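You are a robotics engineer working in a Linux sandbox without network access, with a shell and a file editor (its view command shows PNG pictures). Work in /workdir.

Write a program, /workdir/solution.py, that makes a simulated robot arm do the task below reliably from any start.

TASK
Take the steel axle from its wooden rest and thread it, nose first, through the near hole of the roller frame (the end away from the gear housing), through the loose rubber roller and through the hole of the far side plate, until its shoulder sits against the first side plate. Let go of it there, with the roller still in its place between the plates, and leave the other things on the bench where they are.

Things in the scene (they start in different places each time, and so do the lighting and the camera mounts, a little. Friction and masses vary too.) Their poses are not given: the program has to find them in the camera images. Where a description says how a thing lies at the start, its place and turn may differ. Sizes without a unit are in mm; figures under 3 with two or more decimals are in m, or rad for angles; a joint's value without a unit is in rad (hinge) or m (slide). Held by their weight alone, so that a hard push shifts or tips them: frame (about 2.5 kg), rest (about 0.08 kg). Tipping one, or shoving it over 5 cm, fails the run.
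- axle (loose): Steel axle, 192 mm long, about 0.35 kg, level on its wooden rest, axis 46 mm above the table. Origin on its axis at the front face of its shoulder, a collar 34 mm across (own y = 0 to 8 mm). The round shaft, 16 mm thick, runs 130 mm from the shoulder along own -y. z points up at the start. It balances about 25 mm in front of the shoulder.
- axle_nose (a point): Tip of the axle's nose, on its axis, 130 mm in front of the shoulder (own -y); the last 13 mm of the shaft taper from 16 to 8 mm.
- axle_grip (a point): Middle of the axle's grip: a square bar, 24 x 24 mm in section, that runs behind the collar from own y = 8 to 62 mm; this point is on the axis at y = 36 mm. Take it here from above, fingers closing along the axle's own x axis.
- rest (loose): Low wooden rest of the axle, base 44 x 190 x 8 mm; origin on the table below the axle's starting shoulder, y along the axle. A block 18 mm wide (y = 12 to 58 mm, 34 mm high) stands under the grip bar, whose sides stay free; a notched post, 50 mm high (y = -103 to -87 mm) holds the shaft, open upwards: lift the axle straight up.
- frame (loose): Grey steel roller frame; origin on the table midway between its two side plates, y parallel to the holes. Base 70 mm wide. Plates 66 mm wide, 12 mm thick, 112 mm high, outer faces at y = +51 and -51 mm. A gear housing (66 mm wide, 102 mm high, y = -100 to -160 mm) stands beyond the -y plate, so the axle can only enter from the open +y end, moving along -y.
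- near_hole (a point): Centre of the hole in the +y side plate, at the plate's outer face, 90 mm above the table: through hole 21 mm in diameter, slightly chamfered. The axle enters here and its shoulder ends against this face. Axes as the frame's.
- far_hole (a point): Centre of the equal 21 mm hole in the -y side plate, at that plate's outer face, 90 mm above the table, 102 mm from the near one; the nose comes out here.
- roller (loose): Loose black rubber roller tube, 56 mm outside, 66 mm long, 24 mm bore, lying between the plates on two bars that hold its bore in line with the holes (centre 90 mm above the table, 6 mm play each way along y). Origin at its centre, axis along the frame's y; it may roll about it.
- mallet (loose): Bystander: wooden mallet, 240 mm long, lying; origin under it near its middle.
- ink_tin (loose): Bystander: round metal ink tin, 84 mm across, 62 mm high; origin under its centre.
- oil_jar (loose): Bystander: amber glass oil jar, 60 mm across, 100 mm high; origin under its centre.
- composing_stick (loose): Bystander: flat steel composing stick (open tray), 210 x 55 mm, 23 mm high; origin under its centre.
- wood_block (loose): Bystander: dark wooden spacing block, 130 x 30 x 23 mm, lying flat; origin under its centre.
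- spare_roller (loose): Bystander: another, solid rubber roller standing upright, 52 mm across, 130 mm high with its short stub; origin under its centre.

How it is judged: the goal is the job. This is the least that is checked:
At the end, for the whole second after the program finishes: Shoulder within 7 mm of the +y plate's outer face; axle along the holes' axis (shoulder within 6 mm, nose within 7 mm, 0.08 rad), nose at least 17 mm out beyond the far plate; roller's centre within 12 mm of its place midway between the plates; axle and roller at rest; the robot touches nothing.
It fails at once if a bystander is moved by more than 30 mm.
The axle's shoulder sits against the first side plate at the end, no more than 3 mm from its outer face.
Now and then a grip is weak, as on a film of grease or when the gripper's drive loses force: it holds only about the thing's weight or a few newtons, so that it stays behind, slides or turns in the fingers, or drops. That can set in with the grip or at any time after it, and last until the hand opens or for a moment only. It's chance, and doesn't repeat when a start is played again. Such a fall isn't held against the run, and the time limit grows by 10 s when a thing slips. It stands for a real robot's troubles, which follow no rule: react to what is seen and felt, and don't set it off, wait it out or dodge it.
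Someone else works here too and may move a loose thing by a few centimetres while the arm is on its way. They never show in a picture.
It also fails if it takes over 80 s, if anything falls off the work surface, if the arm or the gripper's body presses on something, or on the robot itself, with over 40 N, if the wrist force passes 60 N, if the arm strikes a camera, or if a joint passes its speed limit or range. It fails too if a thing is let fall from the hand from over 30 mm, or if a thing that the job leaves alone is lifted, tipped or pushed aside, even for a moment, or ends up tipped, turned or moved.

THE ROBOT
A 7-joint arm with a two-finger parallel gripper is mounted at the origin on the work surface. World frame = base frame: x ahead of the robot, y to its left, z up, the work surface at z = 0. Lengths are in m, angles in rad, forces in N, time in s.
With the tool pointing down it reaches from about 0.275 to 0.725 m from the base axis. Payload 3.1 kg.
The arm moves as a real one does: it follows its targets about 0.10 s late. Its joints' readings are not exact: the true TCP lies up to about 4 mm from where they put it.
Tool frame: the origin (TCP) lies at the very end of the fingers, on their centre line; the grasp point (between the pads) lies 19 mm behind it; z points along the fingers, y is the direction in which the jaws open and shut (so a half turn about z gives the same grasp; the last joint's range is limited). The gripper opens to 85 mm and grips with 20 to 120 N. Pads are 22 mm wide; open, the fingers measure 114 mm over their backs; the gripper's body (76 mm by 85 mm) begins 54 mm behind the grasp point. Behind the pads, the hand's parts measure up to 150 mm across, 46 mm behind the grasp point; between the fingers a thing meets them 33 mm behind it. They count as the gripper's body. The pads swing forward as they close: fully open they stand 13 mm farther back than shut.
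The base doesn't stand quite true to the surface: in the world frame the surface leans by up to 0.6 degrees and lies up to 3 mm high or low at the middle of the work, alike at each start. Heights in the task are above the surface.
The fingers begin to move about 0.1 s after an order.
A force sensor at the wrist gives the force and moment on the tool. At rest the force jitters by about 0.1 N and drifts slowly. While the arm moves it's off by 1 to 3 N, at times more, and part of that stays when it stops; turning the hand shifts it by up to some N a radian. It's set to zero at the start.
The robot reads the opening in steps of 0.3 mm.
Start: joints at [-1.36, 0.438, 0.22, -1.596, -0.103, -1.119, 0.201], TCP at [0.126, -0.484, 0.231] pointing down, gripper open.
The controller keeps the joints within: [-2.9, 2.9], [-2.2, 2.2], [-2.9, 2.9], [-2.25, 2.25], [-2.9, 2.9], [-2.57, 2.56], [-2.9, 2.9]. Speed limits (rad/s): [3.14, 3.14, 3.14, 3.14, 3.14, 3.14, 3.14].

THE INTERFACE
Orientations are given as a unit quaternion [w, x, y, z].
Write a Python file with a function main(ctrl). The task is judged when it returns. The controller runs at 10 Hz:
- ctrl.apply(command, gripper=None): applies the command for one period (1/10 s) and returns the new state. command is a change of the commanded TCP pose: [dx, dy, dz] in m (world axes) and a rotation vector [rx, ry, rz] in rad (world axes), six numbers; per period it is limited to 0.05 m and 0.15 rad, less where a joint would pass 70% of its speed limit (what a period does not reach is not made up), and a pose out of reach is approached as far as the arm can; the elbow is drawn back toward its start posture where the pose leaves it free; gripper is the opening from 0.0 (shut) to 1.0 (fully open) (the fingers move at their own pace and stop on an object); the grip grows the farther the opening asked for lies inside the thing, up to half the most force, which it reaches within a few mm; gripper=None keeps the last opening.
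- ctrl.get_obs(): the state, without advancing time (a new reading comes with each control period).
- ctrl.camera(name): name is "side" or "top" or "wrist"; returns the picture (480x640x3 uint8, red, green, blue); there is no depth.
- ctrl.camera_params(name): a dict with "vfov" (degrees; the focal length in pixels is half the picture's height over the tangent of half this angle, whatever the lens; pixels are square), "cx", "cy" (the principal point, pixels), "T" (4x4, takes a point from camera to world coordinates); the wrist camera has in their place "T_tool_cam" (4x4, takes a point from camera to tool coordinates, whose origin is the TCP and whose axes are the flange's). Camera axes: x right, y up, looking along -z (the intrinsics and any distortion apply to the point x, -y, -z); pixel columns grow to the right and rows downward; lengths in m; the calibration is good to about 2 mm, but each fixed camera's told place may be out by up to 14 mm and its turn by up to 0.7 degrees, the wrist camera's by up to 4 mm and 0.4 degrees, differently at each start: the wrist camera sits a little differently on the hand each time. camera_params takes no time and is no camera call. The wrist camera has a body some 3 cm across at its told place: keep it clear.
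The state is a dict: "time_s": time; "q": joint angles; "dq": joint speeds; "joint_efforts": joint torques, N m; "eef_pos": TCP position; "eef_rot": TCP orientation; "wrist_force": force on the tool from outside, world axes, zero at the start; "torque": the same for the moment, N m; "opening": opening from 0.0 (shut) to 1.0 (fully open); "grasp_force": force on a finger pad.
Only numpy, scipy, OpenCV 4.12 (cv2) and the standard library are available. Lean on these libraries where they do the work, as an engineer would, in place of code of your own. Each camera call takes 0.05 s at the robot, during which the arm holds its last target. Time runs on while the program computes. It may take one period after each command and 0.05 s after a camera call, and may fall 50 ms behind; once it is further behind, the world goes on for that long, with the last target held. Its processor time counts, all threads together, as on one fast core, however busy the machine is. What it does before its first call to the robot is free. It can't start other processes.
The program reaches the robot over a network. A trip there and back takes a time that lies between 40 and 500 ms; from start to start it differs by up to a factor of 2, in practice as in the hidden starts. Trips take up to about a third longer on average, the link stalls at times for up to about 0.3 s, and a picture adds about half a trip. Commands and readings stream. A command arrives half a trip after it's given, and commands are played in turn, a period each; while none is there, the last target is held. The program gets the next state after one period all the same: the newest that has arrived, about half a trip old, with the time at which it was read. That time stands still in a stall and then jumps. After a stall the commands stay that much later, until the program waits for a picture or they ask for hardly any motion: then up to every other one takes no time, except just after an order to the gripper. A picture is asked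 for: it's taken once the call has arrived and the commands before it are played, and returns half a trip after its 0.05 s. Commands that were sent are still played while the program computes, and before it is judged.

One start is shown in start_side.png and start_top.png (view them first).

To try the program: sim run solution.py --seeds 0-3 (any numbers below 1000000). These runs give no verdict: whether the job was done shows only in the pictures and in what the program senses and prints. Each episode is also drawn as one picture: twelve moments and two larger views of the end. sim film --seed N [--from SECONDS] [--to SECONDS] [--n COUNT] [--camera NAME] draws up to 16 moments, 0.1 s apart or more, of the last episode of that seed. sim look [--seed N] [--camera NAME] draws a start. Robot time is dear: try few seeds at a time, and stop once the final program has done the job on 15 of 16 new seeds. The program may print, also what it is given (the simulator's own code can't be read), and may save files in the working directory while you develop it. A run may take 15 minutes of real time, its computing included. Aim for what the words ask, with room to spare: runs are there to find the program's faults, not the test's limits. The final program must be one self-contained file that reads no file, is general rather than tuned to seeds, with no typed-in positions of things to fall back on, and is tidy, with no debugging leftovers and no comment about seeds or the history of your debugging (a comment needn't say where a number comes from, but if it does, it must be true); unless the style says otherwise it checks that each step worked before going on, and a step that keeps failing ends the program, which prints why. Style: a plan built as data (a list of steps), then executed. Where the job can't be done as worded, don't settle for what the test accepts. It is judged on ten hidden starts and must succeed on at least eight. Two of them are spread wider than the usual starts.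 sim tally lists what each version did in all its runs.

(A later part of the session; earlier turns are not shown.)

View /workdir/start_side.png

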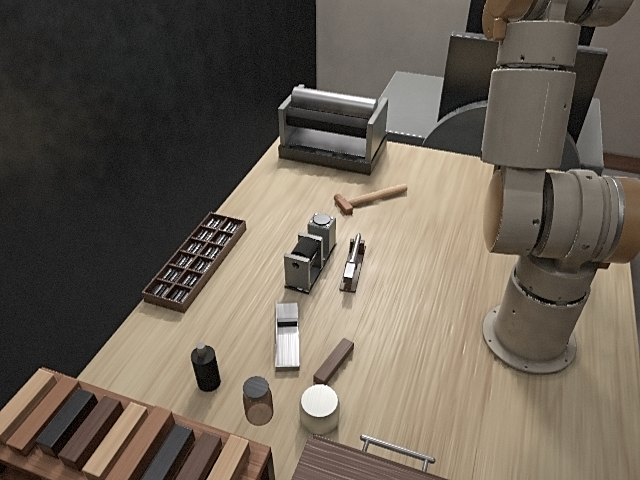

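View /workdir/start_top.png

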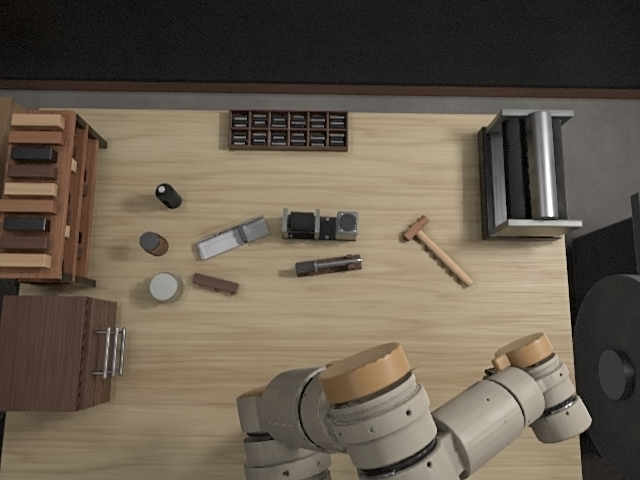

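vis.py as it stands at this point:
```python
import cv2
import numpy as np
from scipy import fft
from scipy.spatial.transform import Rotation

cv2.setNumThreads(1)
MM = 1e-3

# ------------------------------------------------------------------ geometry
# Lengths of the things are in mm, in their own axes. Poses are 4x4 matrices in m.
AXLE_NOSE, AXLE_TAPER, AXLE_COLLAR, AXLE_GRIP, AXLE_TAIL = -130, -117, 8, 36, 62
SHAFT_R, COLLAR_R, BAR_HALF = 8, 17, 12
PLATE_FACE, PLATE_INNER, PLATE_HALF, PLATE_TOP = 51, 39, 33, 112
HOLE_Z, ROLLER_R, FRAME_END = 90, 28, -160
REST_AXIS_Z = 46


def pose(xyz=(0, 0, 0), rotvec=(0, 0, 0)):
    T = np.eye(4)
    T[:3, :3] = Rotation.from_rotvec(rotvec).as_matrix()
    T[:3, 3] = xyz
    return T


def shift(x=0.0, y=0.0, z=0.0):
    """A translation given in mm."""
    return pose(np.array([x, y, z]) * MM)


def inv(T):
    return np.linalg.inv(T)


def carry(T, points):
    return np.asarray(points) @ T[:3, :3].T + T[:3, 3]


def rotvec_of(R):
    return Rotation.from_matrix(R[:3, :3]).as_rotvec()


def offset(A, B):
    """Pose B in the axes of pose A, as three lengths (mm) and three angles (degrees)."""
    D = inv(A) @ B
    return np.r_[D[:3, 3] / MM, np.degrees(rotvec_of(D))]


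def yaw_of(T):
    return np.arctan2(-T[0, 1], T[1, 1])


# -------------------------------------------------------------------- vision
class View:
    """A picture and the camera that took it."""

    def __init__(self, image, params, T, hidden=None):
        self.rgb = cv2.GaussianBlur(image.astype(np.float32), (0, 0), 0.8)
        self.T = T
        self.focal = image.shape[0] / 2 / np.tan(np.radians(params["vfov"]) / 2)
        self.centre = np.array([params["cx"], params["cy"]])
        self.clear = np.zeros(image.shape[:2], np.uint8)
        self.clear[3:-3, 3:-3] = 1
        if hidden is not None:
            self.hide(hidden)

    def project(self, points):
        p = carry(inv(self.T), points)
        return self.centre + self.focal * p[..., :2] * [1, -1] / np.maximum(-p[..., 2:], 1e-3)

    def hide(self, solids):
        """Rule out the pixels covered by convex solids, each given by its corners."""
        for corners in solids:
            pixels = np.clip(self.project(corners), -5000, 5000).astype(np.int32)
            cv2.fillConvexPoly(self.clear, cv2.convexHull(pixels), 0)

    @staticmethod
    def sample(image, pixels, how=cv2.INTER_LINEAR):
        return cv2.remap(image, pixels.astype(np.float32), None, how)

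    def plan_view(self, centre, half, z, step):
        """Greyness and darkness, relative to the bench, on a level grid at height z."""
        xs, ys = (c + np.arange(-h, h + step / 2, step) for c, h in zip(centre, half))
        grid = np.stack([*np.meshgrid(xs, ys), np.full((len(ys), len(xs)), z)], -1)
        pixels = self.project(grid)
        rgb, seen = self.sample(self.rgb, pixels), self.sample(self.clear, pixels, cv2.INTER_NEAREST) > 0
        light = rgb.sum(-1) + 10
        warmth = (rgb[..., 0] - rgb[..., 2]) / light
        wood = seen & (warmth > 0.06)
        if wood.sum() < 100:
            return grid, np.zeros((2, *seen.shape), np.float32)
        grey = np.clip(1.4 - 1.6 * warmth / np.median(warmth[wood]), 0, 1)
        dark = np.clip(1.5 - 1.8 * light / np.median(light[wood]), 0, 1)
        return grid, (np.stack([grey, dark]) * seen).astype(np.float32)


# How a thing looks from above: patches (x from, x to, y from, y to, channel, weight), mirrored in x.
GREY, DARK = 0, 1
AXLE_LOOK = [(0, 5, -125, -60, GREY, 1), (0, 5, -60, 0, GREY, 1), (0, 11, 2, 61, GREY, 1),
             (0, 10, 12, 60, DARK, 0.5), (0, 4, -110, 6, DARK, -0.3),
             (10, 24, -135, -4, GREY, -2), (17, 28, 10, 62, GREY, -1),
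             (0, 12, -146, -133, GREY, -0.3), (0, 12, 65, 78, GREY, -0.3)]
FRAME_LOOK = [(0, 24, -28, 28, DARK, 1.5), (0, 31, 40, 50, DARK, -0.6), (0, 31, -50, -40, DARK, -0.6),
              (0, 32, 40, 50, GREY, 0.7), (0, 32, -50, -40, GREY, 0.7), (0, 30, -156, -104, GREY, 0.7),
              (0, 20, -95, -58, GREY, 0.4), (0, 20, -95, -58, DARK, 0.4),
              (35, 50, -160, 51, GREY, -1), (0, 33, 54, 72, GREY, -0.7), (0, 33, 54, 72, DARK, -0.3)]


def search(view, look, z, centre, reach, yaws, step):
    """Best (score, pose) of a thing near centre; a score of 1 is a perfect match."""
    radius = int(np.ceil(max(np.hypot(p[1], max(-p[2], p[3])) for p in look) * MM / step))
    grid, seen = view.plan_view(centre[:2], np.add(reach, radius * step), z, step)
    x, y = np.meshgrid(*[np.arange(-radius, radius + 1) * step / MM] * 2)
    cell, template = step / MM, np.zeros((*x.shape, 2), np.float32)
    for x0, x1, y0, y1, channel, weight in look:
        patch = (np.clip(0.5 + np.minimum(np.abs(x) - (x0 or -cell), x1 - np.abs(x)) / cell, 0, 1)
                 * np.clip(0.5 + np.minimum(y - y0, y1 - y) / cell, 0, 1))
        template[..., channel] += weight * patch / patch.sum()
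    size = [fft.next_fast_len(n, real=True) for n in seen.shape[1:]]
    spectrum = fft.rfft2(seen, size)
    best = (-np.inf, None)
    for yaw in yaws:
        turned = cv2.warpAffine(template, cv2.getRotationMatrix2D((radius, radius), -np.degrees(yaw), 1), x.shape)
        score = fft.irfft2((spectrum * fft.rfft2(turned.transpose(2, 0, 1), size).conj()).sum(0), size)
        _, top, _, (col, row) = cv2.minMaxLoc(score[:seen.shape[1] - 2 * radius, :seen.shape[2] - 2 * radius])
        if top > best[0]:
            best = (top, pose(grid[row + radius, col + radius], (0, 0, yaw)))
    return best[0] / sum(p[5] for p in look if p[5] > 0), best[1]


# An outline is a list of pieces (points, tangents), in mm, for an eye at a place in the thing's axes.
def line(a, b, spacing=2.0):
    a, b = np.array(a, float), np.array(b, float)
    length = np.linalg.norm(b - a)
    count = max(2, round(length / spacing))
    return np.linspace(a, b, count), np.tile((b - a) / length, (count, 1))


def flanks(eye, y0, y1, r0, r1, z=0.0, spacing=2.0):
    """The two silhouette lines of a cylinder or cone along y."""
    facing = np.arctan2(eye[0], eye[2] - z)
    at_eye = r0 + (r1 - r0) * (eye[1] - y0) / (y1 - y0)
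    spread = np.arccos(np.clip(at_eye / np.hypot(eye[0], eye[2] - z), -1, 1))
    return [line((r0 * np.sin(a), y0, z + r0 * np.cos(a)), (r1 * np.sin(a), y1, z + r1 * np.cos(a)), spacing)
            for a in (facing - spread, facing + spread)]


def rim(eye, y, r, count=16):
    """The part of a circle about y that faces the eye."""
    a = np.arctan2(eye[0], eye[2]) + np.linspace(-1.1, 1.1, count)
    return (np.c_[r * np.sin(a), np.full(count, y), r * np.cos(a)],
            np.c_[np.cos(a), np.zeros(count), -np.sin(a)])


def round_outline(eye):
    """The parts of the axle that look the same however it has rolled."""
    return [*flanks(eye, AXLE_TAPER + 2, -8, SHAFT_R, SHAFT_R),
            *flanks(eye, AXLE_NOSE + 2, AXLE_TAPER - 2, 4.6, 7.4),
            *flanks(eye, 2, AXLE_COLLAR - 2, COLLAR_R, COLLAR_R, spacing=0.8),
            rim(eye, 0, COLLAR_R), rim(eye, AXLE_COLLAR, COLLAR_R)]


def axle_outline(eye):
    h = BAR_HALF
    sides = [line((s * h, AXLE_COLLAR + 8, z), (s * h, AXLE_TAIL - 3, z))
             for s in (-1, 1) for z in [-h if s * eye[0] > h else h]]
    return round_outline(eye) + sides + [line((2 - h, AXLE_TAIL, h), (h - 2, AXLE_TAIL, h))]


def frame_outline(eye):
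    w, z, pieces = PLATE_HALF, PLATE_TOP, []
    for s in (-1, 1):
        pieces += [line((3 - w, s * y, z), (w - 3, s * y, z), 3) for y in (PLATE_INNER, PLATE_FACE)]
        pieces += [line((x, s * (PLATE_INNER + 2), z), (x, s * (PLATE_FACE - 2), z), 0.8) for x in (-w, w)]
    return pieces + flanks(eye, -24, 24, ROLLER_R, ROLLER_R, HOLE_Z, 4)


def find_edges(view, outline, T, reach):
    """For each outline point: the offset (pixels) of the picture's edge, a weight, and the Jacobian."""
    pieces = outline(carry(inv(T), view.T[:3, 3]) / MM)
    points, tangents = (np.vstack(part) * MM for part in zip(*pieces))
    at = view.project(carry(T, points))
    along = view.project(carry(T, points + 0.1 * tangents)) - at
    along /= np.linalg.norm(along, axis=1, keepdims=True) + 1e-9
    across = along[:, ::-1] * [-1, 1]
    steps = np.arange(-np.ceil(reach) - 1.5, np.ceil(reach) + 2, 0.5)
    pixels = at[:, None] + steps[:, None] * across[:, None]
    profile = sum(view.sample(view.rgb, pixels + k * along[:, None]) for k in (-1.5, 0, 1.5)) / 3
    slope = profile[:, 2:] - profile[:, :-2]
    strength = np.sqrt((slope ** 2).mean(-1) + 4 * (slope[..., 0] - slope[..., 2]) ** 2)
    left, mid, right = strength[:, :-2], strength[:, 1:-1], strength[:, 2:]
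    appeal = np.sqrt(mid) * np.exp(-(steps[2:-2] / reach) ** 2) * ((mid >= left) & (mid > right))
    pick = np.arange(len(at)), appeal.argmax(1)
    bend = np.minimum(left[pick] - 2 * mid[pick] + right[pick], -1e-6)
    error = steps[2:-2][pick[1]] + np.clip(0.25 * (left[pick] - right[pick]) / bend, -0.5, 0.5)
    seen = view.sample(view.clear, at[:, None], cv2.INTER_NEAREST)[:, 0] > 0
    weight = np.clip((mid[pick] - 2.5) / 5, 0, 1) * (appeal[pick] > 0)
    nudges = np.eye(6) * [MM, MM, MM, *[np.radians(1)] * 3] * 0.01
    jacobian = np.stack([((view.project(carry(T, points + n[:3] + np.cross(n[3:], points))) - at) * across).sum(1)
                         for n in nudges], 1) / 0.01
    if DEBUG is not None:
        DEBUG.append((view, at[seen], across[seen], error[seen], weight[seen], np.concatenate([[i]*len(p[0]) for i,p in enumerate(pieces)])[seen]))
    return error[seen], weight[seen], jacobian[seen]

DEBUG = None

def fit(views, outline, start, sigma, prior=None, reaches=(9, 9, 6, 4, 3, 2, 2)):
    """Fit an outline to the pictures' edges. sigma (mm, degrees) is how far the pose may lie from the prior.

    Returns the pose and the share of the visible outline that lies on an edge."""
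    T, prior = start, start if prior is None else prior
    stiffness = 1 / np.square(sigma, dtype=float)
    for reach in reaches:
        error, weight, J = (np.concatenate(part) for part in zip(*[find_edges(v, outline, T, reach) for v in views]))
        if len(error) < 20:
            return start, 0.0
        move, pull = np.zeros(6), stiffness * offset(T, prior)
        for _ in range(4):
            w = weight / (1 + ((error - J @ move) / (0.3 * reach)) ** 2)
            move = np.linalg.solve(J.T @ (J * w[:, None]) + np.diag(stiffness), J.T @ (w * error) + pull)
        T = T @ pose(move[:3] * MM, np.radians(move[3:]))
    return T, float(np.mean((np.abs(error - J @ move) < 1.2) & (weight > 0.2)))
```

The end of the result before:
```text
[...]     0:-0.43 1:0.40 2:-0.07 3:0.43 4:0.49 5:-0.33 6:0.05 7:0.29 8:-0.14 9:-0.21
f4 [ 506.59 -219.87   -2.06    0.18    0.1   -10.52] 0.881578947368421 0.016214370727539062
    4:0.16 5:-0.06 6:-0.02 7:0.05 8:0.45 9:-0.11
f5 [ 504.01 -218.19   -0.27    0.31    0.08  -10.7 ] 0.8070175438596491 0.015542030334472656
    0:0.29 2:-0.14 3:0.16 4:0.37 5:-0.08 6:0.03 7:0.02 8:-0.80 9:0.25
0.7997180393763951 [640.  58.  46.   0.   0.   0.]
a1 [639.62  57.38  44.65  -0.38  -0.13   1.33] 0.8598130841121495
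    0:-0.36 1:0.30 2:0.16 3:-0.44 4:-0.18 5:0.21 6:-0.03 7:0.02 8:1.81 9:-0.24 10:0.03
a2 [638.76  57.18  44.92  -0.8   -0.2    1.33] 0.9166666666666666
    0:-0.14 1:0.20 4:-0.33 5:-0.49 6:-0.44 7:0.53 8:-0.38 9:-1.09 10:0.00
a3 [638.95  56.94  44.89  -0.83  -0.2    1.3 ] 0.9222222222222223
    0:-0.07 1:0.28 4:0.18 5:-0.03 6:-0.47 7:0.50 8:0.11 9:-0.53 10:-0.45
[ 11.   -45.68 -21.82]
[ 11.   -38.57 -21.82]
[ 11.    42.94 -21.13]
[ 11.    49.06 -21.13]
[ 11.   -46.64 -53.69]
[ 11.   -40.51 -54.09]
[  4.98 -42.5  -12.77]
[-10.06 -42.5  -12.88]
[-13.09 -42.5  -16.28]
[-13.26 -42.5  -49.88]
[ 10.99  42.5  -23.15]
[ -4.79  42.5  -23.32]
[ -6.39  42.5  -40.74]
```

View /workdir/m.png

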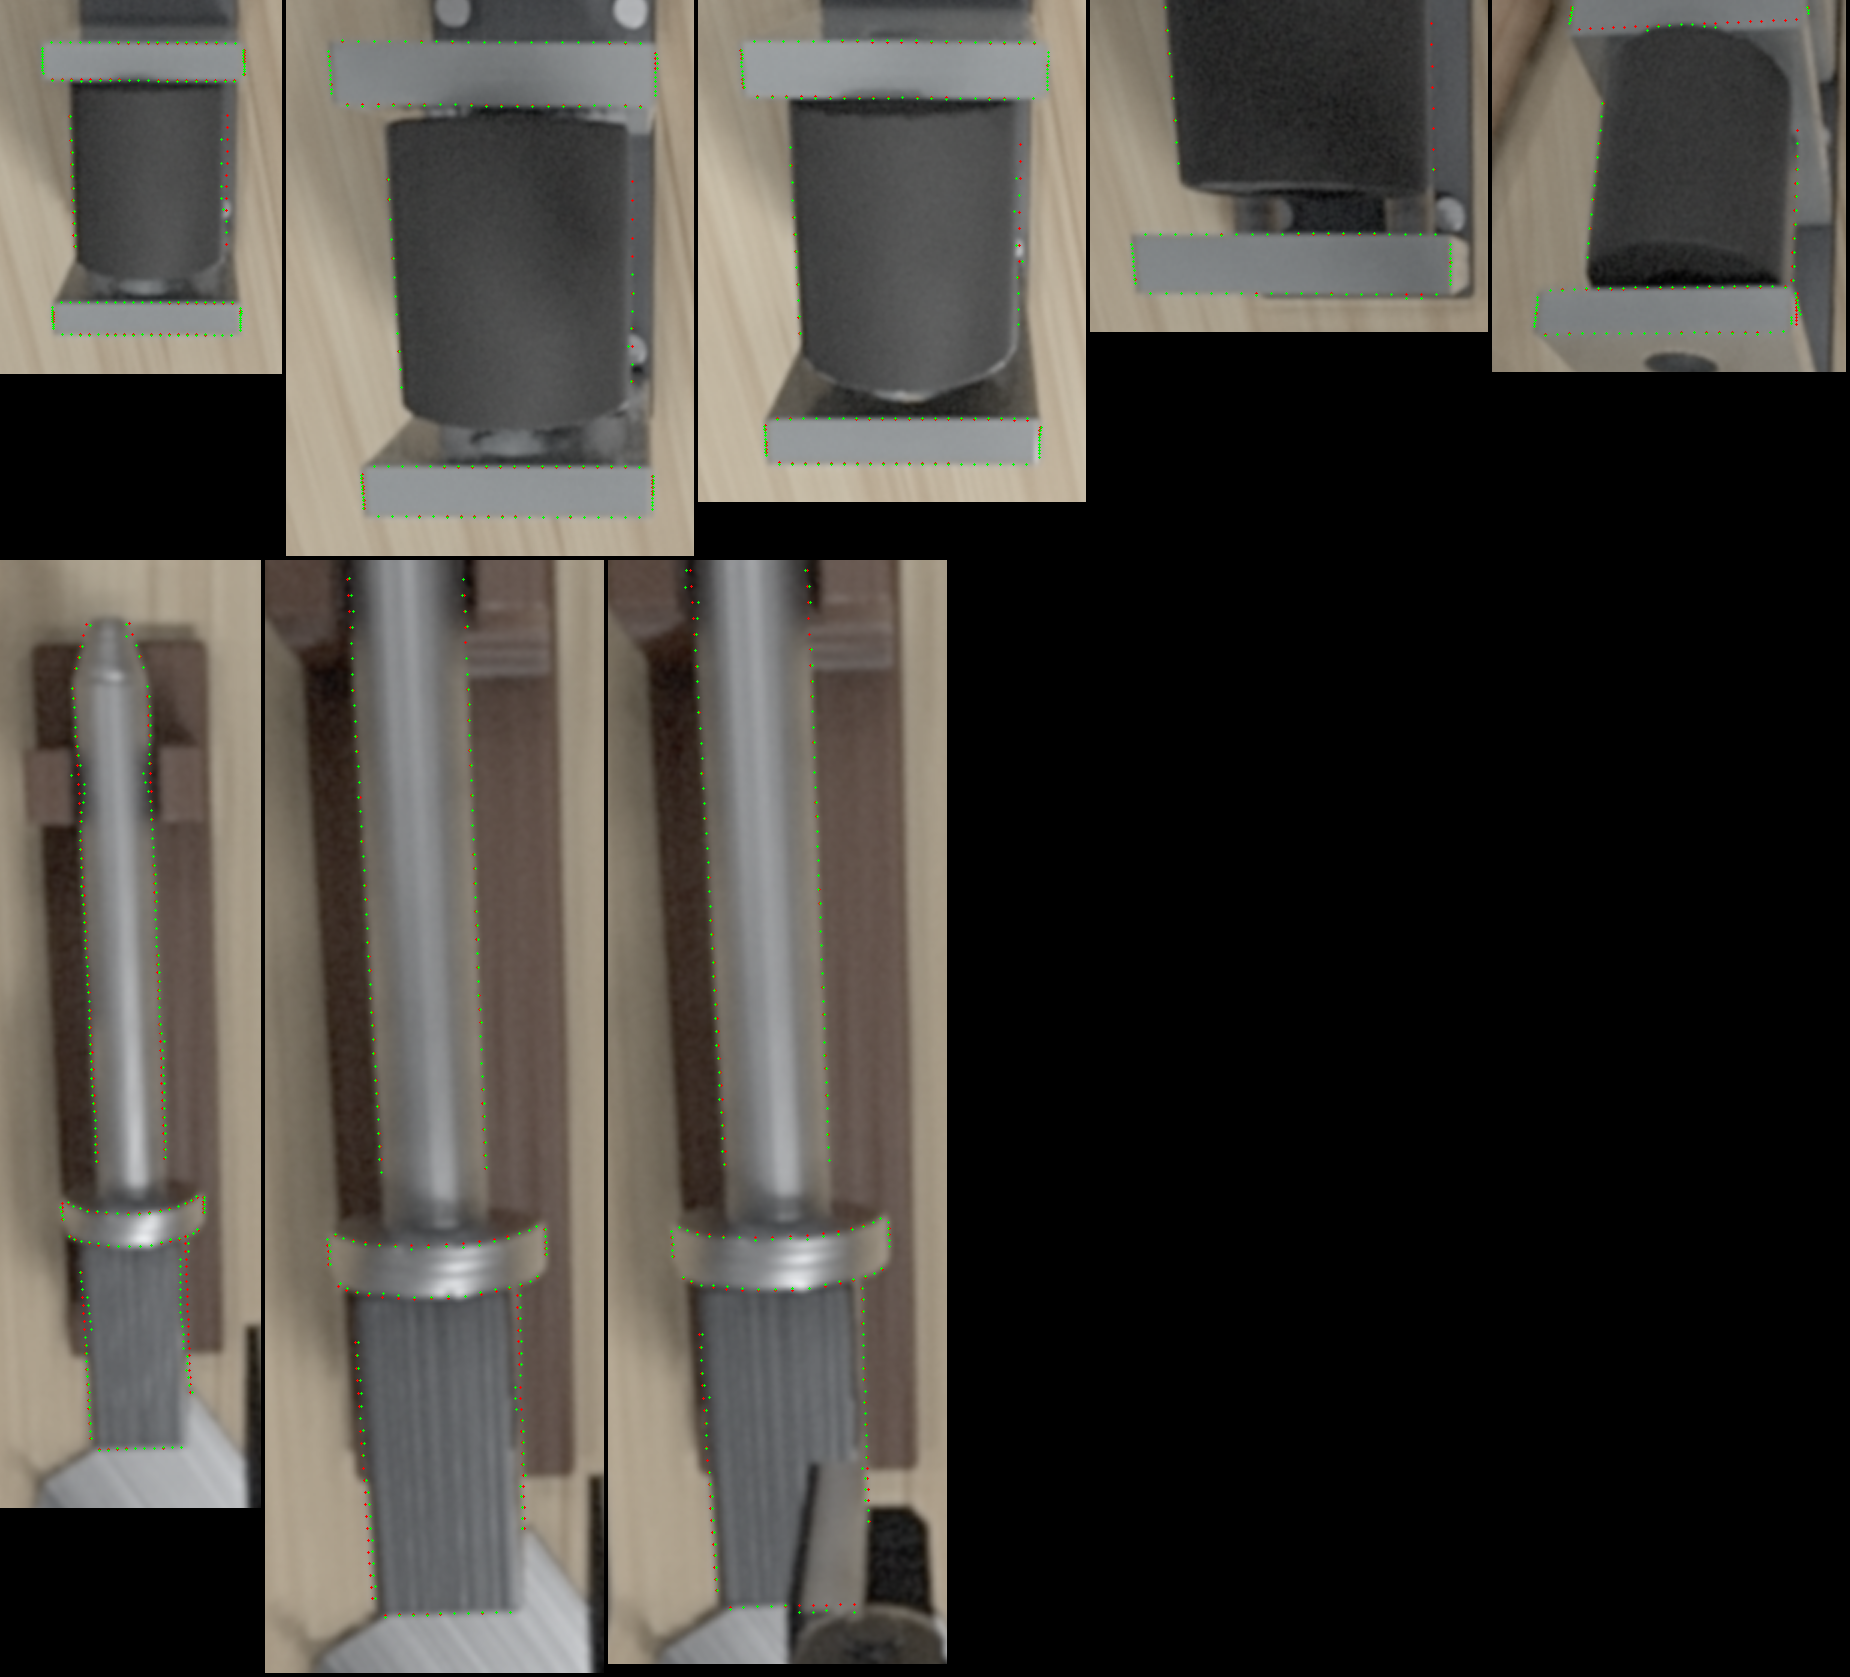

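```bash
cd /workdir; cat > solution.py <<'E'
"""Thread the steel axle through the roller frame.

The top camera finds the things roughly. The wrist camera measures the frame, the axle and the
axle's seat in the fingers by fitting their known outlines to edges in the picture. The wrist's
force sensor guards the moves and steers the axle in the holes. PLAN, at the end, lists the steps.
"""
from collections import Counter, namedtuple
from itertools import product

import cv2
import numpy as np
from scipy import fft
from scipy.spatial.transform import Rotation

cv2.setNumThreads(1)

# ------------------------------------------------------------------ geometry
# Poses are 4x4 matrices in m; sizes are in mm, in the thing's own axes.
MM = 1e-3
PERIOD = 0.1
# The axle's origin is taken at its grip point.
NOSE, TAPER, SHOULDER, COLLAR_BACK, TAIL = -166, -153, -36, -28, 26
SHAFT_R, COLLAR_R, BAR_HALF = 8, 17, 12
# The frame's origin is taken on the holes' axis, midway between the plates.
PLATE_FACE, PLATE_INNER, PLATE_HALF, PLATE_TOP, FRAME_END, ROLLER_R = 51, 39, 33, 22, -160, 28
HOLE_HEIGHT, REST_HEIGHT = 90, 46
FULL_DEPTH = SHOULDER - NOSE
STROKE = 85


def pose(xyz=(0, 0, 0), rotvec=(0, 0, 0)):
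    T = np.eye(4)
    T[:3, :3] = Rotation.from_rotvec(rotvec).as_matrix()
    T[:3, 3] = xyz
    return T


def shift(x=0.0, y=0.0, z=0.0):
    """A translation given in mm."""
    return pose(np.array([x, y, z]) * MM)


def inv(T):
    return np.linalg.inv(T)


def transform(T, points):
    return np.asarray(points) @ T[:3, :3].T + T[:3, 3]


def rotvec_of(T):
    return Rotation.from_matrix(T[:3, :3]).as_rotvec()


def offset(A, B):
    """Pose B in the axes of pose A, as three lengths (mm) and three angles (degrees)."""
    D = inv(A) @ B
    return np.r_[D[:3, 3] / MM, np.degrees(rotvec_of(D))]


def blend(A, B, share):
    D = inv(A) @ B
    return A @ pose(D[:3, 3] * share, rotvec_of(D) * share)


def yaw_of(T):
    return np.arctan2(-T[0, 1], T[1, 1])


def level(T, height):
    """The level pose with T's place and heading, at a height in mm."""
    return pose((T[0, 3], T[1, 3], height * MM), (0, 0, yaw_of(T)))


def box(xs, ys, zs):
    return np.array(list(product(xs, ys, zs))) * MM


# The hand over a thing: fingers down, closing along its x, the camera on its -y side.
HAND_DOWN = pose(rotvec=np.pi * np.array([1, -1, 0]) / np.sqrt(2))
GRIP_DEPTH = 16
GRASP = shift(z=-GRIP_DEPTH) @ HAND_DOWN


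# -------------------------------------------------------------------- vision
class View:
    """A picture and the camera that took it."""

    def __init__(self, image, params, T):
        self.rgb = cv2.GaussianBlur(image.astype(np.float32), (0, 0), 0.8)
        self.T = T
        self.focal = image.shape[0] / 2 / np.tan(np.radians(params["vfov"]) / 2)
        self.centre = np.array([params["cx"], params["cy"]])
        self.clear = np.zeros(image.shape[:2], np.uint8)
        self.clear[3:-3, 3:-3] = 1

    def project(self, points):
        p = transform(inv(self.T), points)
        return self.centre + self.focal * p[..., :2] * [1, -1] / np.maximum(-p[..., 2:], 1e-3)

    def hide(self, T, solids):
        """Rule out the pixels covered by convex solids, each given by its corners in the axes of T."""
        for corners in solids:
            pixels = np.clip(self.project(transform(T, corners)), -5000, 5000).astype(np.int32)
            cv2.fillConvexPoly(self.clear, cv2.convexHull(pixels), 0)

    @staticmethod
    def sample(image, pixels, how=cv2.INTER_LINEAR):
        return cv2.remap(image, pixels.astype(np.float32), None, how)

    def plan_view(self, centre, half, z, step):
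        """A level grid at height z, and on it the greyness and darkness relative to the bench."""
        xs, ys = (c + np.arange(-h, h + step / 2, step) for c, h in zip(centre, half))
        grid = np.stack([*np.meshgrid(xs, ys), np.full((len(ys), len(xs)), z)], -1)
        pixels = self.project(grid)
        rgb, seen = self.sample(self.rgb, pixels), self.sample(self.clear, pixels, cv2.INTER_NEAREST) > 0
        light = rgb.sum(-1) + 10
        warmth = (rgb[..., 0] - rgb[..., 2]) / light
        wood = seen & (warmth > 0.06)
        if wood.sum() < 100:
            return grid, np.zeros((2, *seen.shape), np.float32)
        grey = np.clip(1.4 - 1.6 * warmth / np.median(warmth[wood]), 0, 1)
        dark = np.clip(1.5 - 1.8 * light / np.median(light[wood]), 0, 1)
        return grid, (np.stack([grey, dark]) * seen).astype(np.float32)


# How a thing looks from above: patches (x from, x to, y from, y to, channel, weight), mirrored in x.
GREY, DARK = 0, 1
AXLE_LOOK = [(0, 5, -161, -96, GREY, 1), (0, 5, -96, -36, GREY, 1), (0, 11, -34, 25, GREY, 1),
             (0, 10, -24, 24, DARK, 0.5), (0, 4, -146, -30, DARK, -0.3),
             (10, 24, -171, -40, GREY, -2), (17, 28, -26, 26, GREY, -1),
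             (0, 12, -182, -169, GREY, -0.3), (0, 12, 29, 42, GREY, -0.3)]
FRAME_LOOK = [(0, 24, -28, 28, DARK, 1.5), (0, 31, 40, 50, DARK, -0.6), (0, 31, -50, -40, DARK, -0.6),
              (0, 32, 40, 50, GREY, 0.7), (0, 32, -50, -40, GREY, 0.7), (0, 30, -156, -104, GREY, 0.7),
              (0, 20, -95, -58, GREY, 0.4), (0, 20, -95, -58, DARK, 0.4),
              (35, 50, -160, 51, GREY, -1), (0, 33, 54, 72, GREY, -0.7), (0, 33, 54, 72, DARK, -0.3)]


def search(view, look, z, centre, reach, yaws, step):
    """Best (score, pose) of a thing near centre; a score of 1 is a perfect match."""
    radius = int(np.ceil(max(np.hypot(p[1], max(-p[2], p[3])) for p in look) * MM / step))
    grid, seen = view.plan_view(centre[:2], np.add(reach, radius * step), z, step)
    cell = step / MM
    x, y = np.meshgrid(*[np.arange(-radius, radius + 1) * cell] * 2)
    template = np.zeros((*x.shape, 2), np.float32)
    for x0, x1, y0, y1, channel, weight in look:
        patch = (np.clip(0.5 + np.minimum(np.abs(x) - (x0 or -cell), x1 - np.abs(x)) / cell, 0, 1)
                 * np.clip(0.5 + np.minimum(y - y0, y1 - y) / cell, 0, 1))
        template[..., channel] += weight * patch / patch.sum()
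    size = [fft.next_fast_len(n, real=True) for n in seen.shape[1:]]
    spectrum = fft.rfft2(seen, size)
    best = (-np.inf, None)
    for yaw in yaws:
        turned = cv2.warpAffine(template, cv2.getRotationMatrix2D((radius, radius), -np.degrees(yaw), 1), x.shape)
        score = fft.irfft2((spectrum * fft.rfft2(turned.transpose(2, 0, 1), size).conj()).sum(0), size)
        _, top, _, (col, row) = cv2.minMaxLoc(score[:seen.shape[1] - 2 * radius, :seen.shape[2] - 2 * radius])
        if top > best[0]:
            best = (top, pose(grid[row + radius, col + radius], (0, 0, yaw)))
    return best[0] / sum(p[5] for p in look if p[5] > 0), best[1]


def yaws_about(yaw, half, step):
    return yaw + np.radians(np.arange(-half, half + step / 2, step))


# An outline is a list of pieces (points, tangents), in mm, as seen from an eye in the thing's axes.
def line(a, b, spacing=2.0):
    a, b = np.array(a, float), np.array(b, float)
    length = np.linalg.norm(b - a)
    count = max(2, round(length / spacing))
    return np.linspace(a, b, count), np.tile((b - a) / length, (count, 1))


def flanks(eye, y0, y1, r0, r1, spacing=2.0):
    """The two silhouette lines of a cylinder or cone about the y axis."""
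    facing = np.arctan2(eye[0], eye[2])
    at_eye = r0 + (r1 - r0) * (eye[1] - y0) / (y1 - y0)
    spread = np.arccos(np.clip(at_eye / np.hypot(eye[0], eye[2]), -1, 1))
    return [line((r0 * np.sin(a), y0, r0 * np.cos(a)), (r1 * np.sin(a), y1, r1 * np.cos(a)), spacing)
            for a in (facing - spread, facing + spread)]


def rim(eye, y, r, count=16):
    """The part of a circle about the y axis that faces the eye."""
    a = np.arctan2(eye[0], eye[2]) + np.linspace(-1.1, 1.1, count)
    return (np.c_[r * np.sin(a), np.full(count, y), r * np.cos(a)],
            np.c_[np.cos(a), np.zeros(count), -np.sin(a)])


def round_outline(eye):
    """The parts of the axle that look the same however it has rolled."""
    return [*flanks(eye, TAPER + 2, SHOULDER - 8, SHAFT_R, SHAFT_R),
            *flanks(eye, NOSE + 2, TAPER - 2, 4.6, 7.4),
            *flanks(eye, SHOULDER + 2, COLLAR_BACK - 2, COLLAR_R, COLLAR_R, spacing=0.8),
            rim(eye, SHOULDER, COLLAR_R), rim(eye, COLLAR_BACK, COLLAR_R)]


def axle_outline(eye):
    h = BAR_HALF
    return [*round_outline(eye), line((2 - h, TAIL, h), (h - 2, TAIL, h)),
            *(line((x, COLLAR_BACK + 8, h), (x, TAIL - 3, h)) for x in (-h, h))]


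def frame_outline(eye):
    w, z, bevel, pieces = PLATE_HALF - 0.1, PLATE_TOP, 0.2, []
    for s in (-1, 1):
        pieces += [line((3 - w, s * y, z), (w - 3, s * y, z), 3) for y in (PLATE_INNER + bevel, PLATE_FACE - bevel)]
        pieces += [line((x, s * (PLATE_INNER + 2), z), (x, s * (PLATE_FACE - 2), z), 0.8) for x in (-w, w)]
    return pieces + flanks(eye, -24, 24, ROLLER_R, ROLLER_R, 4)


AXLE_SOLIDS = [box((-10, 10), (NOSE, SHOULDER), (-8, 8)), box((-19, 19), (SHOULDER - 1, TAIL), (-17, 17))]


def hand_solids(opening):
    """Boxes, in the tool's axes, around the parts of the hand that the wrist camera sees."""
    gap = opening * STROKE / 2 - 2
    return [box((-40, 40), (-45, 45), (-100, -90)),
            *(box((-15, 15), (s * gap, s * (gap + 20)), (-50, 2 - 13 * opening ** 2)) for s in (-1, 1)),
            *(box((-21, 21), (s * min(gap, 8), s * 80), (-100, -68)) for s in (-1, 1)),
            *(box((-18, 18), (s * gap, s * 80), (-70, -38)) for s in (-1, 1))]


def find_edges(view, outline, T, reach):
    """For each visible outline point: the offset (pixels) of the picture's edge, a weight and the Jacobian."""
    pieces = outline(transform(inv(T), view.T[:3, 3]) / MM)
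    points, tangents = (np.vstack(part) * MM for part in zip(*pieces))
    at = view.project(transform(T, points))
    along = view.project(transform(T, points + 0.1 * tangents)) - at
    along /= np.linalg.norm(along, axis=1, keepdims=True) + 1e-9
    across = along[:, ::-1] * [-1, 1]
    steps = np.arange(-reach - 1.5, reach + 2, 0.5)
    pixels = at[:, None] + steps[:, None] * across[:, None]
    profile = sum(view.sample(view.rgb, pixels + k * along[:, None]) for k in (-1.5, 0, 1.5)) / 3
    slope = profile[:, 2:] - profile[:, :-2]
    strength = np.sqrt((slope ** 2).mean(-1) + 4 * (slope[..., 0] - slope[..., 2]) ** 2)
    left, mid, right = strength[:, :-2], strength[:, 1:-1], strength[:, 2:]
    appeal = np.sqrt(mid) * np.exp(-(steps[2:-2] / reach) ** 2) * ((mid >= left) & (mid > right))
    pick = np.arange(len(at)), appeal.argmax(1)
    bend = np.minimum(left[pick] - 2 * mid[pick] + right[pick], -1e-6)
    error = steps[2:-2][pick[1]] + np.clip(0.25 * (left[pick] - right[pick]) / bend, -0.5, 0.5)
    weight = np.clip((mid[pick] - 2.5) / 5, 0, 1) * (appeal[pick] > 0)
    nudges = np.diag([MM] * 3 + [np.radians(1)] * 3) * 0.01
    jacobian = np.stack([((view.project(transform(T, points + n[:3] + np.cross(n[3:], points))) - at) * across).sum(1)
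                         for n in nudges], 1) / 0.01
    seen = view.sample(view.clear, at[:, None], cv2.INTER_NEAREST)[:, 0] > 0
    return error[seen], weight[seen], jacobian[seen]


def fit(views, outline, start, sigma, prior=None, reaches=(9, 9, 6, 4, 3, 2, 2)):
    """Fit an outline to the pictures' edges; sigma (mm, degrees) is how far it may lie from the prior.

    Returns the share of the visible outline that lies on an edge, and the pose."""
    T, prior = start, start if prior is None else prior
    stiffness = 1 / np.square(sigma, dtype=float)
    for reach in reaches:
        error, weight, J = map(np.concatenate, zip(*(find_edges(view, outline, T, reach) for view in views)))
        if len(error) < 20:
            return 0.0, start
        move, pull = np.zeros(6), stiffness * offset(T, prior)
        for _ in range(4):
            w = weight / (1 + ((error - J @ move) / (0.3 * reach)) ** 2)
            move = np.linalg.solve(J.T @ (J * w[:, None]) + np.diag(stiffness), J.T @ (w * error) + pull)
        T = T @ pose(move[:3] * MM, np.radians(move[3:]))
    return float(np.mean((np.abs(error - J @ move) < 1.2) & (weight > 0.2))), T


# --------------------------------------------------------------------- robot
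class Robot:
    """Moves, gripper orders and pictures."""

    def __init__(self, ctrl):
        self.ctrl = ctrl
        self.state = ctrl.get_obs()
        self.aim = self.tool  # where the commands sent so far put the tool
        self.params = {name: ctrl.camera_params(name) for name in ("top", "wrist")}
        self.mount = np.array(self.params["wrist"]["T_tool_cam"])

    @property
    def tool(self):
        return pose(self.state["eef_pos"], Rotation.from_quat(np.roll(self.state["eef_rot"], -1)).as_rotvec())

    @property
    def force(self):
        return np.array(self.state["wrist_force"])

    @property
    def gap(self):
        """The jaws' opening in mm."""
        return self.state["opening"] * STROKE

    def send(self, target, gap=None):
        change = np.r_[target[:3, 3] - self.aim[:3, 3], rotvec_of(target @ inv(self.aim))]
        self.state = self.ctrl.apply(change, None if gap is None else gap / STROKE)
        self.aim = target

    def wait(self, periods, gap=None):
        for _ in range(periods):
            self.send(self.aim, gap)

    def move(self, target, speed=250, gap=None, stop=None):
        """Go in a straight line at up to speed (mm/s). Returns False if stop() cut the move short."""
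        start, way = self.aim, offset(self.aim, target)
        length, turn = np.linalg.norm(way[:3]), np.linalg.norm(way[3:])
        duration = max(1.5 * length / speed, 1.5 * turn / 50, np.sqrt(6 * length / 900), 0.2)
        for s in np.linspace(0, 1, int(np.ceil(duration / PERIOD)) + 1)[1:]:
            self.send(blend(start, target, s * s * (3 - 2 * s)), gap)
            if stop and stop():
                return False
        return True

    def settle(self, stop=None):
        """Wait until the arm stands still, and take up the difference between commands and readings."""
        still = 0
        for count in range(20):
            before = self.state["time_s"]
            self.wait(1)
            if stop and stop():
                return False
            if self.state["time_s"] > before:
                still = still + 1 if np.abs(self.state["dq"]).max() < 0.035 else 0
            miss = np.linalg.norm(offset(self.aim, self.tool)[:3])
            if still >= 2 and count >= (4 if miss < 2.5 else 8):
                break
        self.aim = blend(self.aim, self.tool, 0.3 if miss < 2.5 else 1.0)
        return True

    def picture(self, name):
        image = self.ctrl.camera(name)
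        self.state = self.ctrl.get_obs()
        return image

    def top_view(self):
        return View(self.picture("top"), self.params["top"], np.array(self.params["top"]["T"]))

    def wrist_view(self):
        view = View(self.picture("wrist"), self.params["wrist"], self.tool @ self.mount)
        view.hide(self.tool, hand_solids(self.state["opening"]))
        return view
E
cp solution.py base.py
cat > nominal.py <<'E'

def show(T): return offset(np.eye(4),T).round(2)
def main(ctrl):
    r=Robot(ctrl)
    def P(*a): print('%.1f'%r.state['time_s'],*a)
    top=r.top_view(); r.wrist_view()
    sf,F=search(top,FRAME_LOOK,.11,(.55,0),(.25,.42),yaws_about(0,180,6),.005)
    sa,A=search(top,AXLE_LOOK,.05,(.55,0),(.25,.42),yaws_about(0,180,5),.004)
    P(sf,show(F),sa,show(A))
    r.move(level(F,230)@shift(y=-25)@HAND_DOWN,350,gap=55); r.settle(); v1=r.wrist_view()
    s,F=search(v1,FRAME_LOOK,.11,F[:3,3],(.06,.06),yaws_about(yaw_of(F),24,2),.002)
    q,F=fit([v1],frame_outline,level(F,90),(10,10,5,.3,.3,5)); P('F1',s,q,show(F))
    r.move(level(F,150)@shift(y=45)@HAND_DOWN); r.settle(); v2=r.wrist_view()
    q,F2=fit([v2],frame_outline,F,(10,10,5,.3,.3,5),level(F,90)); P('F2',q,show(F2))
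    q,F=fit([v1,v2],frame_outline,F,(10,10,5,.3,.3,5),level(F,90)); P('F',q,show(F))
    r.move(level(A,190)@shift(y=-40)@HAND_DOWN); r.settle(); v1=r.wrist_view()
    s,A=search(v1,AXLE_LOOK,.05,A[:3,3],(.06,.06),yaws_about(yaw_of(A),24,2),.002)
    q,A=fit([v1],axle_outline,level(A,46),(10,10,5,.5,.3,5)); P('A1',s,q,show(A))
    r.move(level(A,85)@HAND_DOWN); r.settle(); v2=r.wrist_view()
    q,A2=fit([v2],axle_outline,A,(10,10,5,.5,.3,5),level(A,46)); P('A2',q,show(A2))
    q,A=fit([v1,v2],axle_outline,A,(10,10,5,.5,.3,5),level(A,46)); P('A',q,show(A))
    r.move(A@GRASP,80); r.settle(); v=r.wrist_view()
    q,A2=fit([v],axle_outline,A,(10,10,5,1,.3,5)); P('A3',q,show(A2))
    r.wait(10,0); P(r.gap,r.state['grasp_force'],r.force,r.state['torque'])
    def seat(tag,H):
        v=r.wrist_view(); q,X=fit([v],axle_outline,r.tool@H,(3,3,3,2,.3,2)); H=inv(r.tool)@X
        P(tag,q,offset(inv(GRASP),H).round(2),r.gap,r.force.round(2),(r.tool[:3,:3].T@r.state['torque']).round(3)); return H,v
    H,_=seat('gripped',inv(r.tool)@A)
    r.move(shift(z=12)@r.aim,50); r.settle(); H,_=seat('lift',H)
    X=level(r.aim@H,92); r.move(X@inv(H),100); r.settle(); H,_=seat('up',H); r.top_view()
    side=offset(F,X)[0]
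    r.move(F@shift(np.sign(side)*max(abs(side),90),51+166+15)@inv(H),200)
    r.move(F@shift(0,51+166+15)@inv(H),200); r.settle();  H,_=seat('pre',H); r.top_view()
    r.move(F@shift(0,51+166+5)@inv(H),50); r.settle(); f0=r.force
    d=-5
    for end in (82,120,133):
        while d<end:
            d=min(d+(1.5 if end<130 else .6),end); r.send(F@shift(0,51+166-d)@inv(H))
            f=F[:3,:3].T@(r.force-f0)
            if np.linalg.norm(f)>7: P('force',d,f); break
        r.wait(4); H2,v=seat('d%d'%d,H); v.hide(r.tool@H2,AXLE_SOLIDS)
        q,F2=fit([v],frame_outline,F,(5,5,5,.3,.3,2)); P('  frame',q,offset(F,F2).round(2),'axle in frame',offset(F2,r.tool@H2).round(2),F[:3,:3].T@(r.force-f0))
        if np.linalg.norm(f)>7: break
    r.wait(8,55); r.move(shift(z=80)@r.aim,100); r.move(level(F,170)@shift(y=45)@HAND_DOWN); r.settle(); r.wrist_view();r.top_view()
E
cat > rec.py <<'E'

_main=main
def main(ctrl):
    import pickle,hashlib
    np.set_printoptions(precision=2,suppress=True,linewidth=200)
    L={'P':{n:ctrl.camera_params(n) for n in ('top','side','wrist')},'log':[],'shots':[]}
    name='d/r_'+hashlib.md5(str(L['P']['top']['vfov']).encode()+L['P']['top']['T'].tobytes()).hexdigest()[:5]+'.pkl'
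    print(name)
    class C:
        def get_obs(s): return ctrl.get_obs()
        def camera_params(s,n): return ctrl.camera_params(n)
        def camera(s,n):
            im=ctrl.camera(n); L['shots'].append((n,im,ctrl.get_obs())); return im
        def apply(s,c,g=None):
            o=ctrl.apply(c,g); L['log'].append((np.array(c),g,o)); return o
    try: _main(C())
    finally: pickle.dump(L,open(name,'wb'))
E
cat base.py nominal.py rec.py > dev.py; sim run dev.py --seeds 0-2
```

```text
seed 0: ran (37.04 s, 0.42 s of it while the program computed)
  peaks (forces smoothed over 0.04 s; joint_speed as a share of its limit): {'wrist_N': 10.38, 'joint_speed': 0.36}
  printed:
    d/r_ee6f4.pkl
    0.6 0.8212090080434625 [ 505. -220.  110.    0.    0.  -12.] 0.7650708471025739 [648.  88.  50.   0.   0.   0.]
    3.9 F1 0.8314767750826748 0.780952380952381 [ 506.67 -221.57   86.5     0.02    0.01  -10.53]
    5.7 F2 0.7681159420289855 [ 506.12 -221.2    87.34    0.12    0.07  -10.64]
    5.7 F 0.7800829875518672 [ 506.3  -221.39   86.77    0.08   -0.02  -10.62]
    8.2 A1 0.883983952658517 0.7536945812807881 [638.11 100.28  48.59  -0.22  -0.03   1.37]
    9.9 A2 0.8211920529801324 [637.19 101.22  43.98  -0.36  -0.05   1.41]
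    9.9 A 0.6378378378378379 [638.29 102.6   38.43  -0.16   0.     1.38]
    12.0 A3 0.7333333333333333 [636.62 100.74  43.32  -0.43   0.02   1.04]
    13.0 23.186885245901635 59.684452414512634 [-1.26  0.66  5.46] [ 0.15  0.23 -0.  ]
    13.4 gripped 0.75 [-1.01 -2.01  5.09 -0.45  0.03 -0.12] 23.186885245901635 [-1.38  0.97  5.5 ] [-0.24 -0.14 -0.01]
    14.6 lift 0.7282608695652174 [-1.03 -2.    5.7   0.28  0.03 -0.1 ] 23.186885245901635 [ 0.13  0.16 -3.  ] [ 0.02 -0.23  0.01]
    16.0 up 0.7311827956989247 [-0.94 -1.58  4.18  0.31  0.03 -0.01] 23.186885245901635 [ 0.19 -0.37 -3.09] [-0.01 -0.23 -0.02]
    18.9 pre 0.7340425531914894 [-0.31 -1.08  2.15  0.09  0.03 -0.15] 23.186885245901635 [ 0.34 -0.18 -3.3 ] [-0.   -0.24  0.01]
    26.7 d82 0.5851063829787234 [-0.06 -1.07  1.35 -0.45  0.03 -0.37] 23.186885245901635 [ 0.09  0.09 -3.23] [-0.01 -0.21  0.01]
    26.7   frame 1.0 [-0.59  0.5   0.75  0.   -0.   -0.15] axle in frame [  0.28 134.18  -1.65  -0.54   0.03  -0.09] [-0.37  0.14 -0.26]
    30.1 d120 0.28125 [-2.79  0.22 -1.71  0.65  0.05  2.25] 23.186885245901635 [-0.07  0.3  -5.61] [-0.07 -0.39  0.01]
    30.1   frame 0.847457627118644 [-0.6  -0.04  0.66  0.1  -0.03 -0.17] axle in frame [-2.33 98.35 -4.47  0.51  0.04  2.52] [-0.57  0.32 -2.65]
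    31.0 force 125.39999999999995 [-1.16  7.16 -3.21]
    31.8 d125 0.26595744680851063 [-3.12 -0.12 -1.15  0.21  0.06  2.46] 23.186885245901635 [ 1.57  5.69 -8.8 ] [ 0.09 -1.57  0.02]
    31.8   frame 0.9122807017543859 [-0.36 -2.74  0.6   0.15 -0.03 -0.05] axle in frame [-2.14 96.47 -3.77  0.06 -0.01  2.7 ] [ 0.05  5.91 -5.85]
seed 1: ran (31.02 s, 0.36 s of it while the program computed)
  peaks (forces smoothed over 0.04 s; joint_speed as a share of its limit): {'wrist_N': 7.58, 'joint_speed': 0.28}
  printed:
    d/r_61a09.pkl
    0.5 0.7792917706749656 [550. -15. 110.   0.   0.  12.] 0.8150257383074079 [472.  84.  50.   0.   0. -10.]
    5.1 F1 0.8270887353203513 0.9166666666666666 [582.03 -27.9   88.62   0.01   0.03  10.92]
    6.9 F2 0.8405797101449275 [582.68 -27.25  87.56   0.22   0.08  10.66]
    6.9 F 0.8723404255319149 [582.64 -27.29  87.36   0.2    0.05  10.7 ]
    8.6 A1 0.8957741601126534 0.9468599033816425 [490.51  63.22  41.21  -0.07   0.04 -10.47]
    10.4 A2 0.9144736842105263 [490.25  62.62  40.56  -0.44   0.08 -10.47]
    10.4 A 0.9078212290502793 [490.18  62.82  41.94  -0.24   0.09 -10.44]
    12.5 A3 0.8796296296296297 [489.87  61.92  40.44  -1.54   0.2  -10.59]
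    13.5 22.932084309133486 59.94532227516174 [-1.73 -0.46  4.94] [-0.1   0.35 -0.05]
    13.8 gripped 0.8230088495575221 [  4.72   6.71 -13.29   6.78  -0.07   0.27] 22.932084309133486 [-1.35 -0.78  3.14] [-0.17  0.22  0.04]
    15.0 lift 0.8947368421052632 [  5.1    7.6  -16.18   6.87  -0.13   0.31] 22.932084309133486 [-0.17  0.07 -2.94] [-0.02 -0.18 -0.  ]
    16.7 up 0.868421052631579 [  5.24   7.46 -16.76   6.23  -0.18   0.18] 22.932084309133486 [-0.27  0.5  -2.7 ] [-0.01 -0.38  0.  ]
    19.6 pre 0.782608695652174 [  5.3    8.13 -17.05   7.23  -0.27   0.44] 22.932084309133486 [-0.03 -0.25 -2.79] [ 0.   -0.32 -0.  ]
    24.9 force 56.5 [-1.17  4.64  5.41]
    25.6 d56 0.7304347826086957 [  5.37   8.01 -15.73   6.91  -0.34   0.29] 22.932084309133486 [-2.68  5.25  3.55] [-0.37 -0.44  0.22]
    25.6   frame 0.0 [-0.  0.  0. -0.  0. -0.] axle in frame [  0.17 160.4    1.4   -0.31  -0.07  -0.19] [-1.49  5.8   6.14]
seed 2: ran (38.67 s, 0.26 s of it while the program computed)
  peaks (forces smoothed over 0.04 s; joint_speed as a share of its limit): {'wrist_N': 9.7, 'joint_speed': 0.36}
  printed:
    d/r_2932a.pkl
    0.5 0.8689659292047673 [455. -20. 110.   0.   0.  -6.] 0.7150331905909947 [656. -28.  50.   0.   0. -25.]
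    5.3 F1 0.8893884853883223 0.7777777777777778 [454.31 -21.49  85.93  -0.15   0.08  -9.32]
    7.0 F2 0.7372262773722628 [454.67 -20.12  86.     0.27   0.07  -9.28]
    7.0 F 0.6544715447154471 [454.73 -20.45  85.28   0.05   0.01  -9.34]
    9.2 A1 0.8779923575265067 0.7452830188679245 [644.51 -18.23  48.49  -0.32   0.06 -23.06]
    11.0 A2 0.8169934640522876 [645.38 -17.11  41.88  -0.53   0.11 -23.11]
    11.0 A 0.7726027397260274 [645.26 -17.21  42.99  -0.5    0.1  -23.13]
    12.9 A3 0.7090909090909091 [645.67 -17.58  40.47  -1.62   0.36 -23.47]
    13.9 22.932084309133486 59.393523931503296 [-0.02  0.59  2.46] [0.14 0.01 0.03]
    14.2 gripped 0.7263157894736842 [-0.3  -0.23 -0.6   0.22  0.03  0.  ] 22.932084309133486 [-0.24  0.42  2.45] [-0.07 -0.12 -0.01]
    15.4 lift 0.7052631578947368 [-0.28 -0.25 -0.87  0.26  0.03 -0.01] 22.932084309133486 [-0.02 -0.24 -3.15] [-0.02 -0.25  0.  ]
    16.8 up 0.7216494845360825 [-0.03  0.57 -2.58  1.    0.03  0.05] 22.932084309133486 [ 0.1  -0.38 -3.31] [-0.01 -0.25 -0.01]
    20.9 pre 0.6185567010309279 [ 0.45  0.83 -4.28  0.48  0.03 -0.05] 22.932084309133486 [-0.19 -0.17 -3.31] [-0.01 -0.27  0.  ]
    28.6 d82 0.59375 [ 0.87  0.46 -5.43 -1.14  0.04 -0.58] 22.932084309133486 [-0.06 -0.09 -3.14] [-0.02 -0.26  0.01]
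    28.6   frame 1.0 [-0.79 -0.38  0.59  0.    0.    0.1 ] axle in frame [  1.45 134.35  -1.62  -1.62   0.    -0.68] [-0.28  0.42  0.28]
    31.9 d120 0.23 [-2.22  1.96 -8.36  0.38  0.03  2.6 ] 22.932084309133486 [-0.28  0.25 -3.3 ] [-0.02 -0.26 -0.01]
    31.9   frame 0.75 [-0.55 -0.66  0.34  0.11 -0.    0.02] axle in frame [-2.1  98.23 -4.51 -0.21  0.    2.59] [-0.55  0.72  0.11]
    32.9 force 125.99999999999994 [-1.45  8.08 -0.44]
    33.6 d125 0.24 [-2.21  1.98 -8.81  0.1   0.02  2.72] 22.932084309133486 [ 1.1   8.35 -4.79] [ 0.01 -1.9   0.03]
    33.6   frame 0.8305084745762712 [-0.47 -2.18  0.42  0.08  0.01 -0.11] axle in frame [-2.   96.39 -5.18 -0.27 -0.1   2.96] [-0.51  8.94 -1.38]
seed 0 drawn, picture: /workdir/pics/film_5_0.png
seed 1 drawn, picture: /workdir/pics/film_5_1.png
seed 2 drawn, picture: /workdir/pics/film_5_2.png
3 run
```

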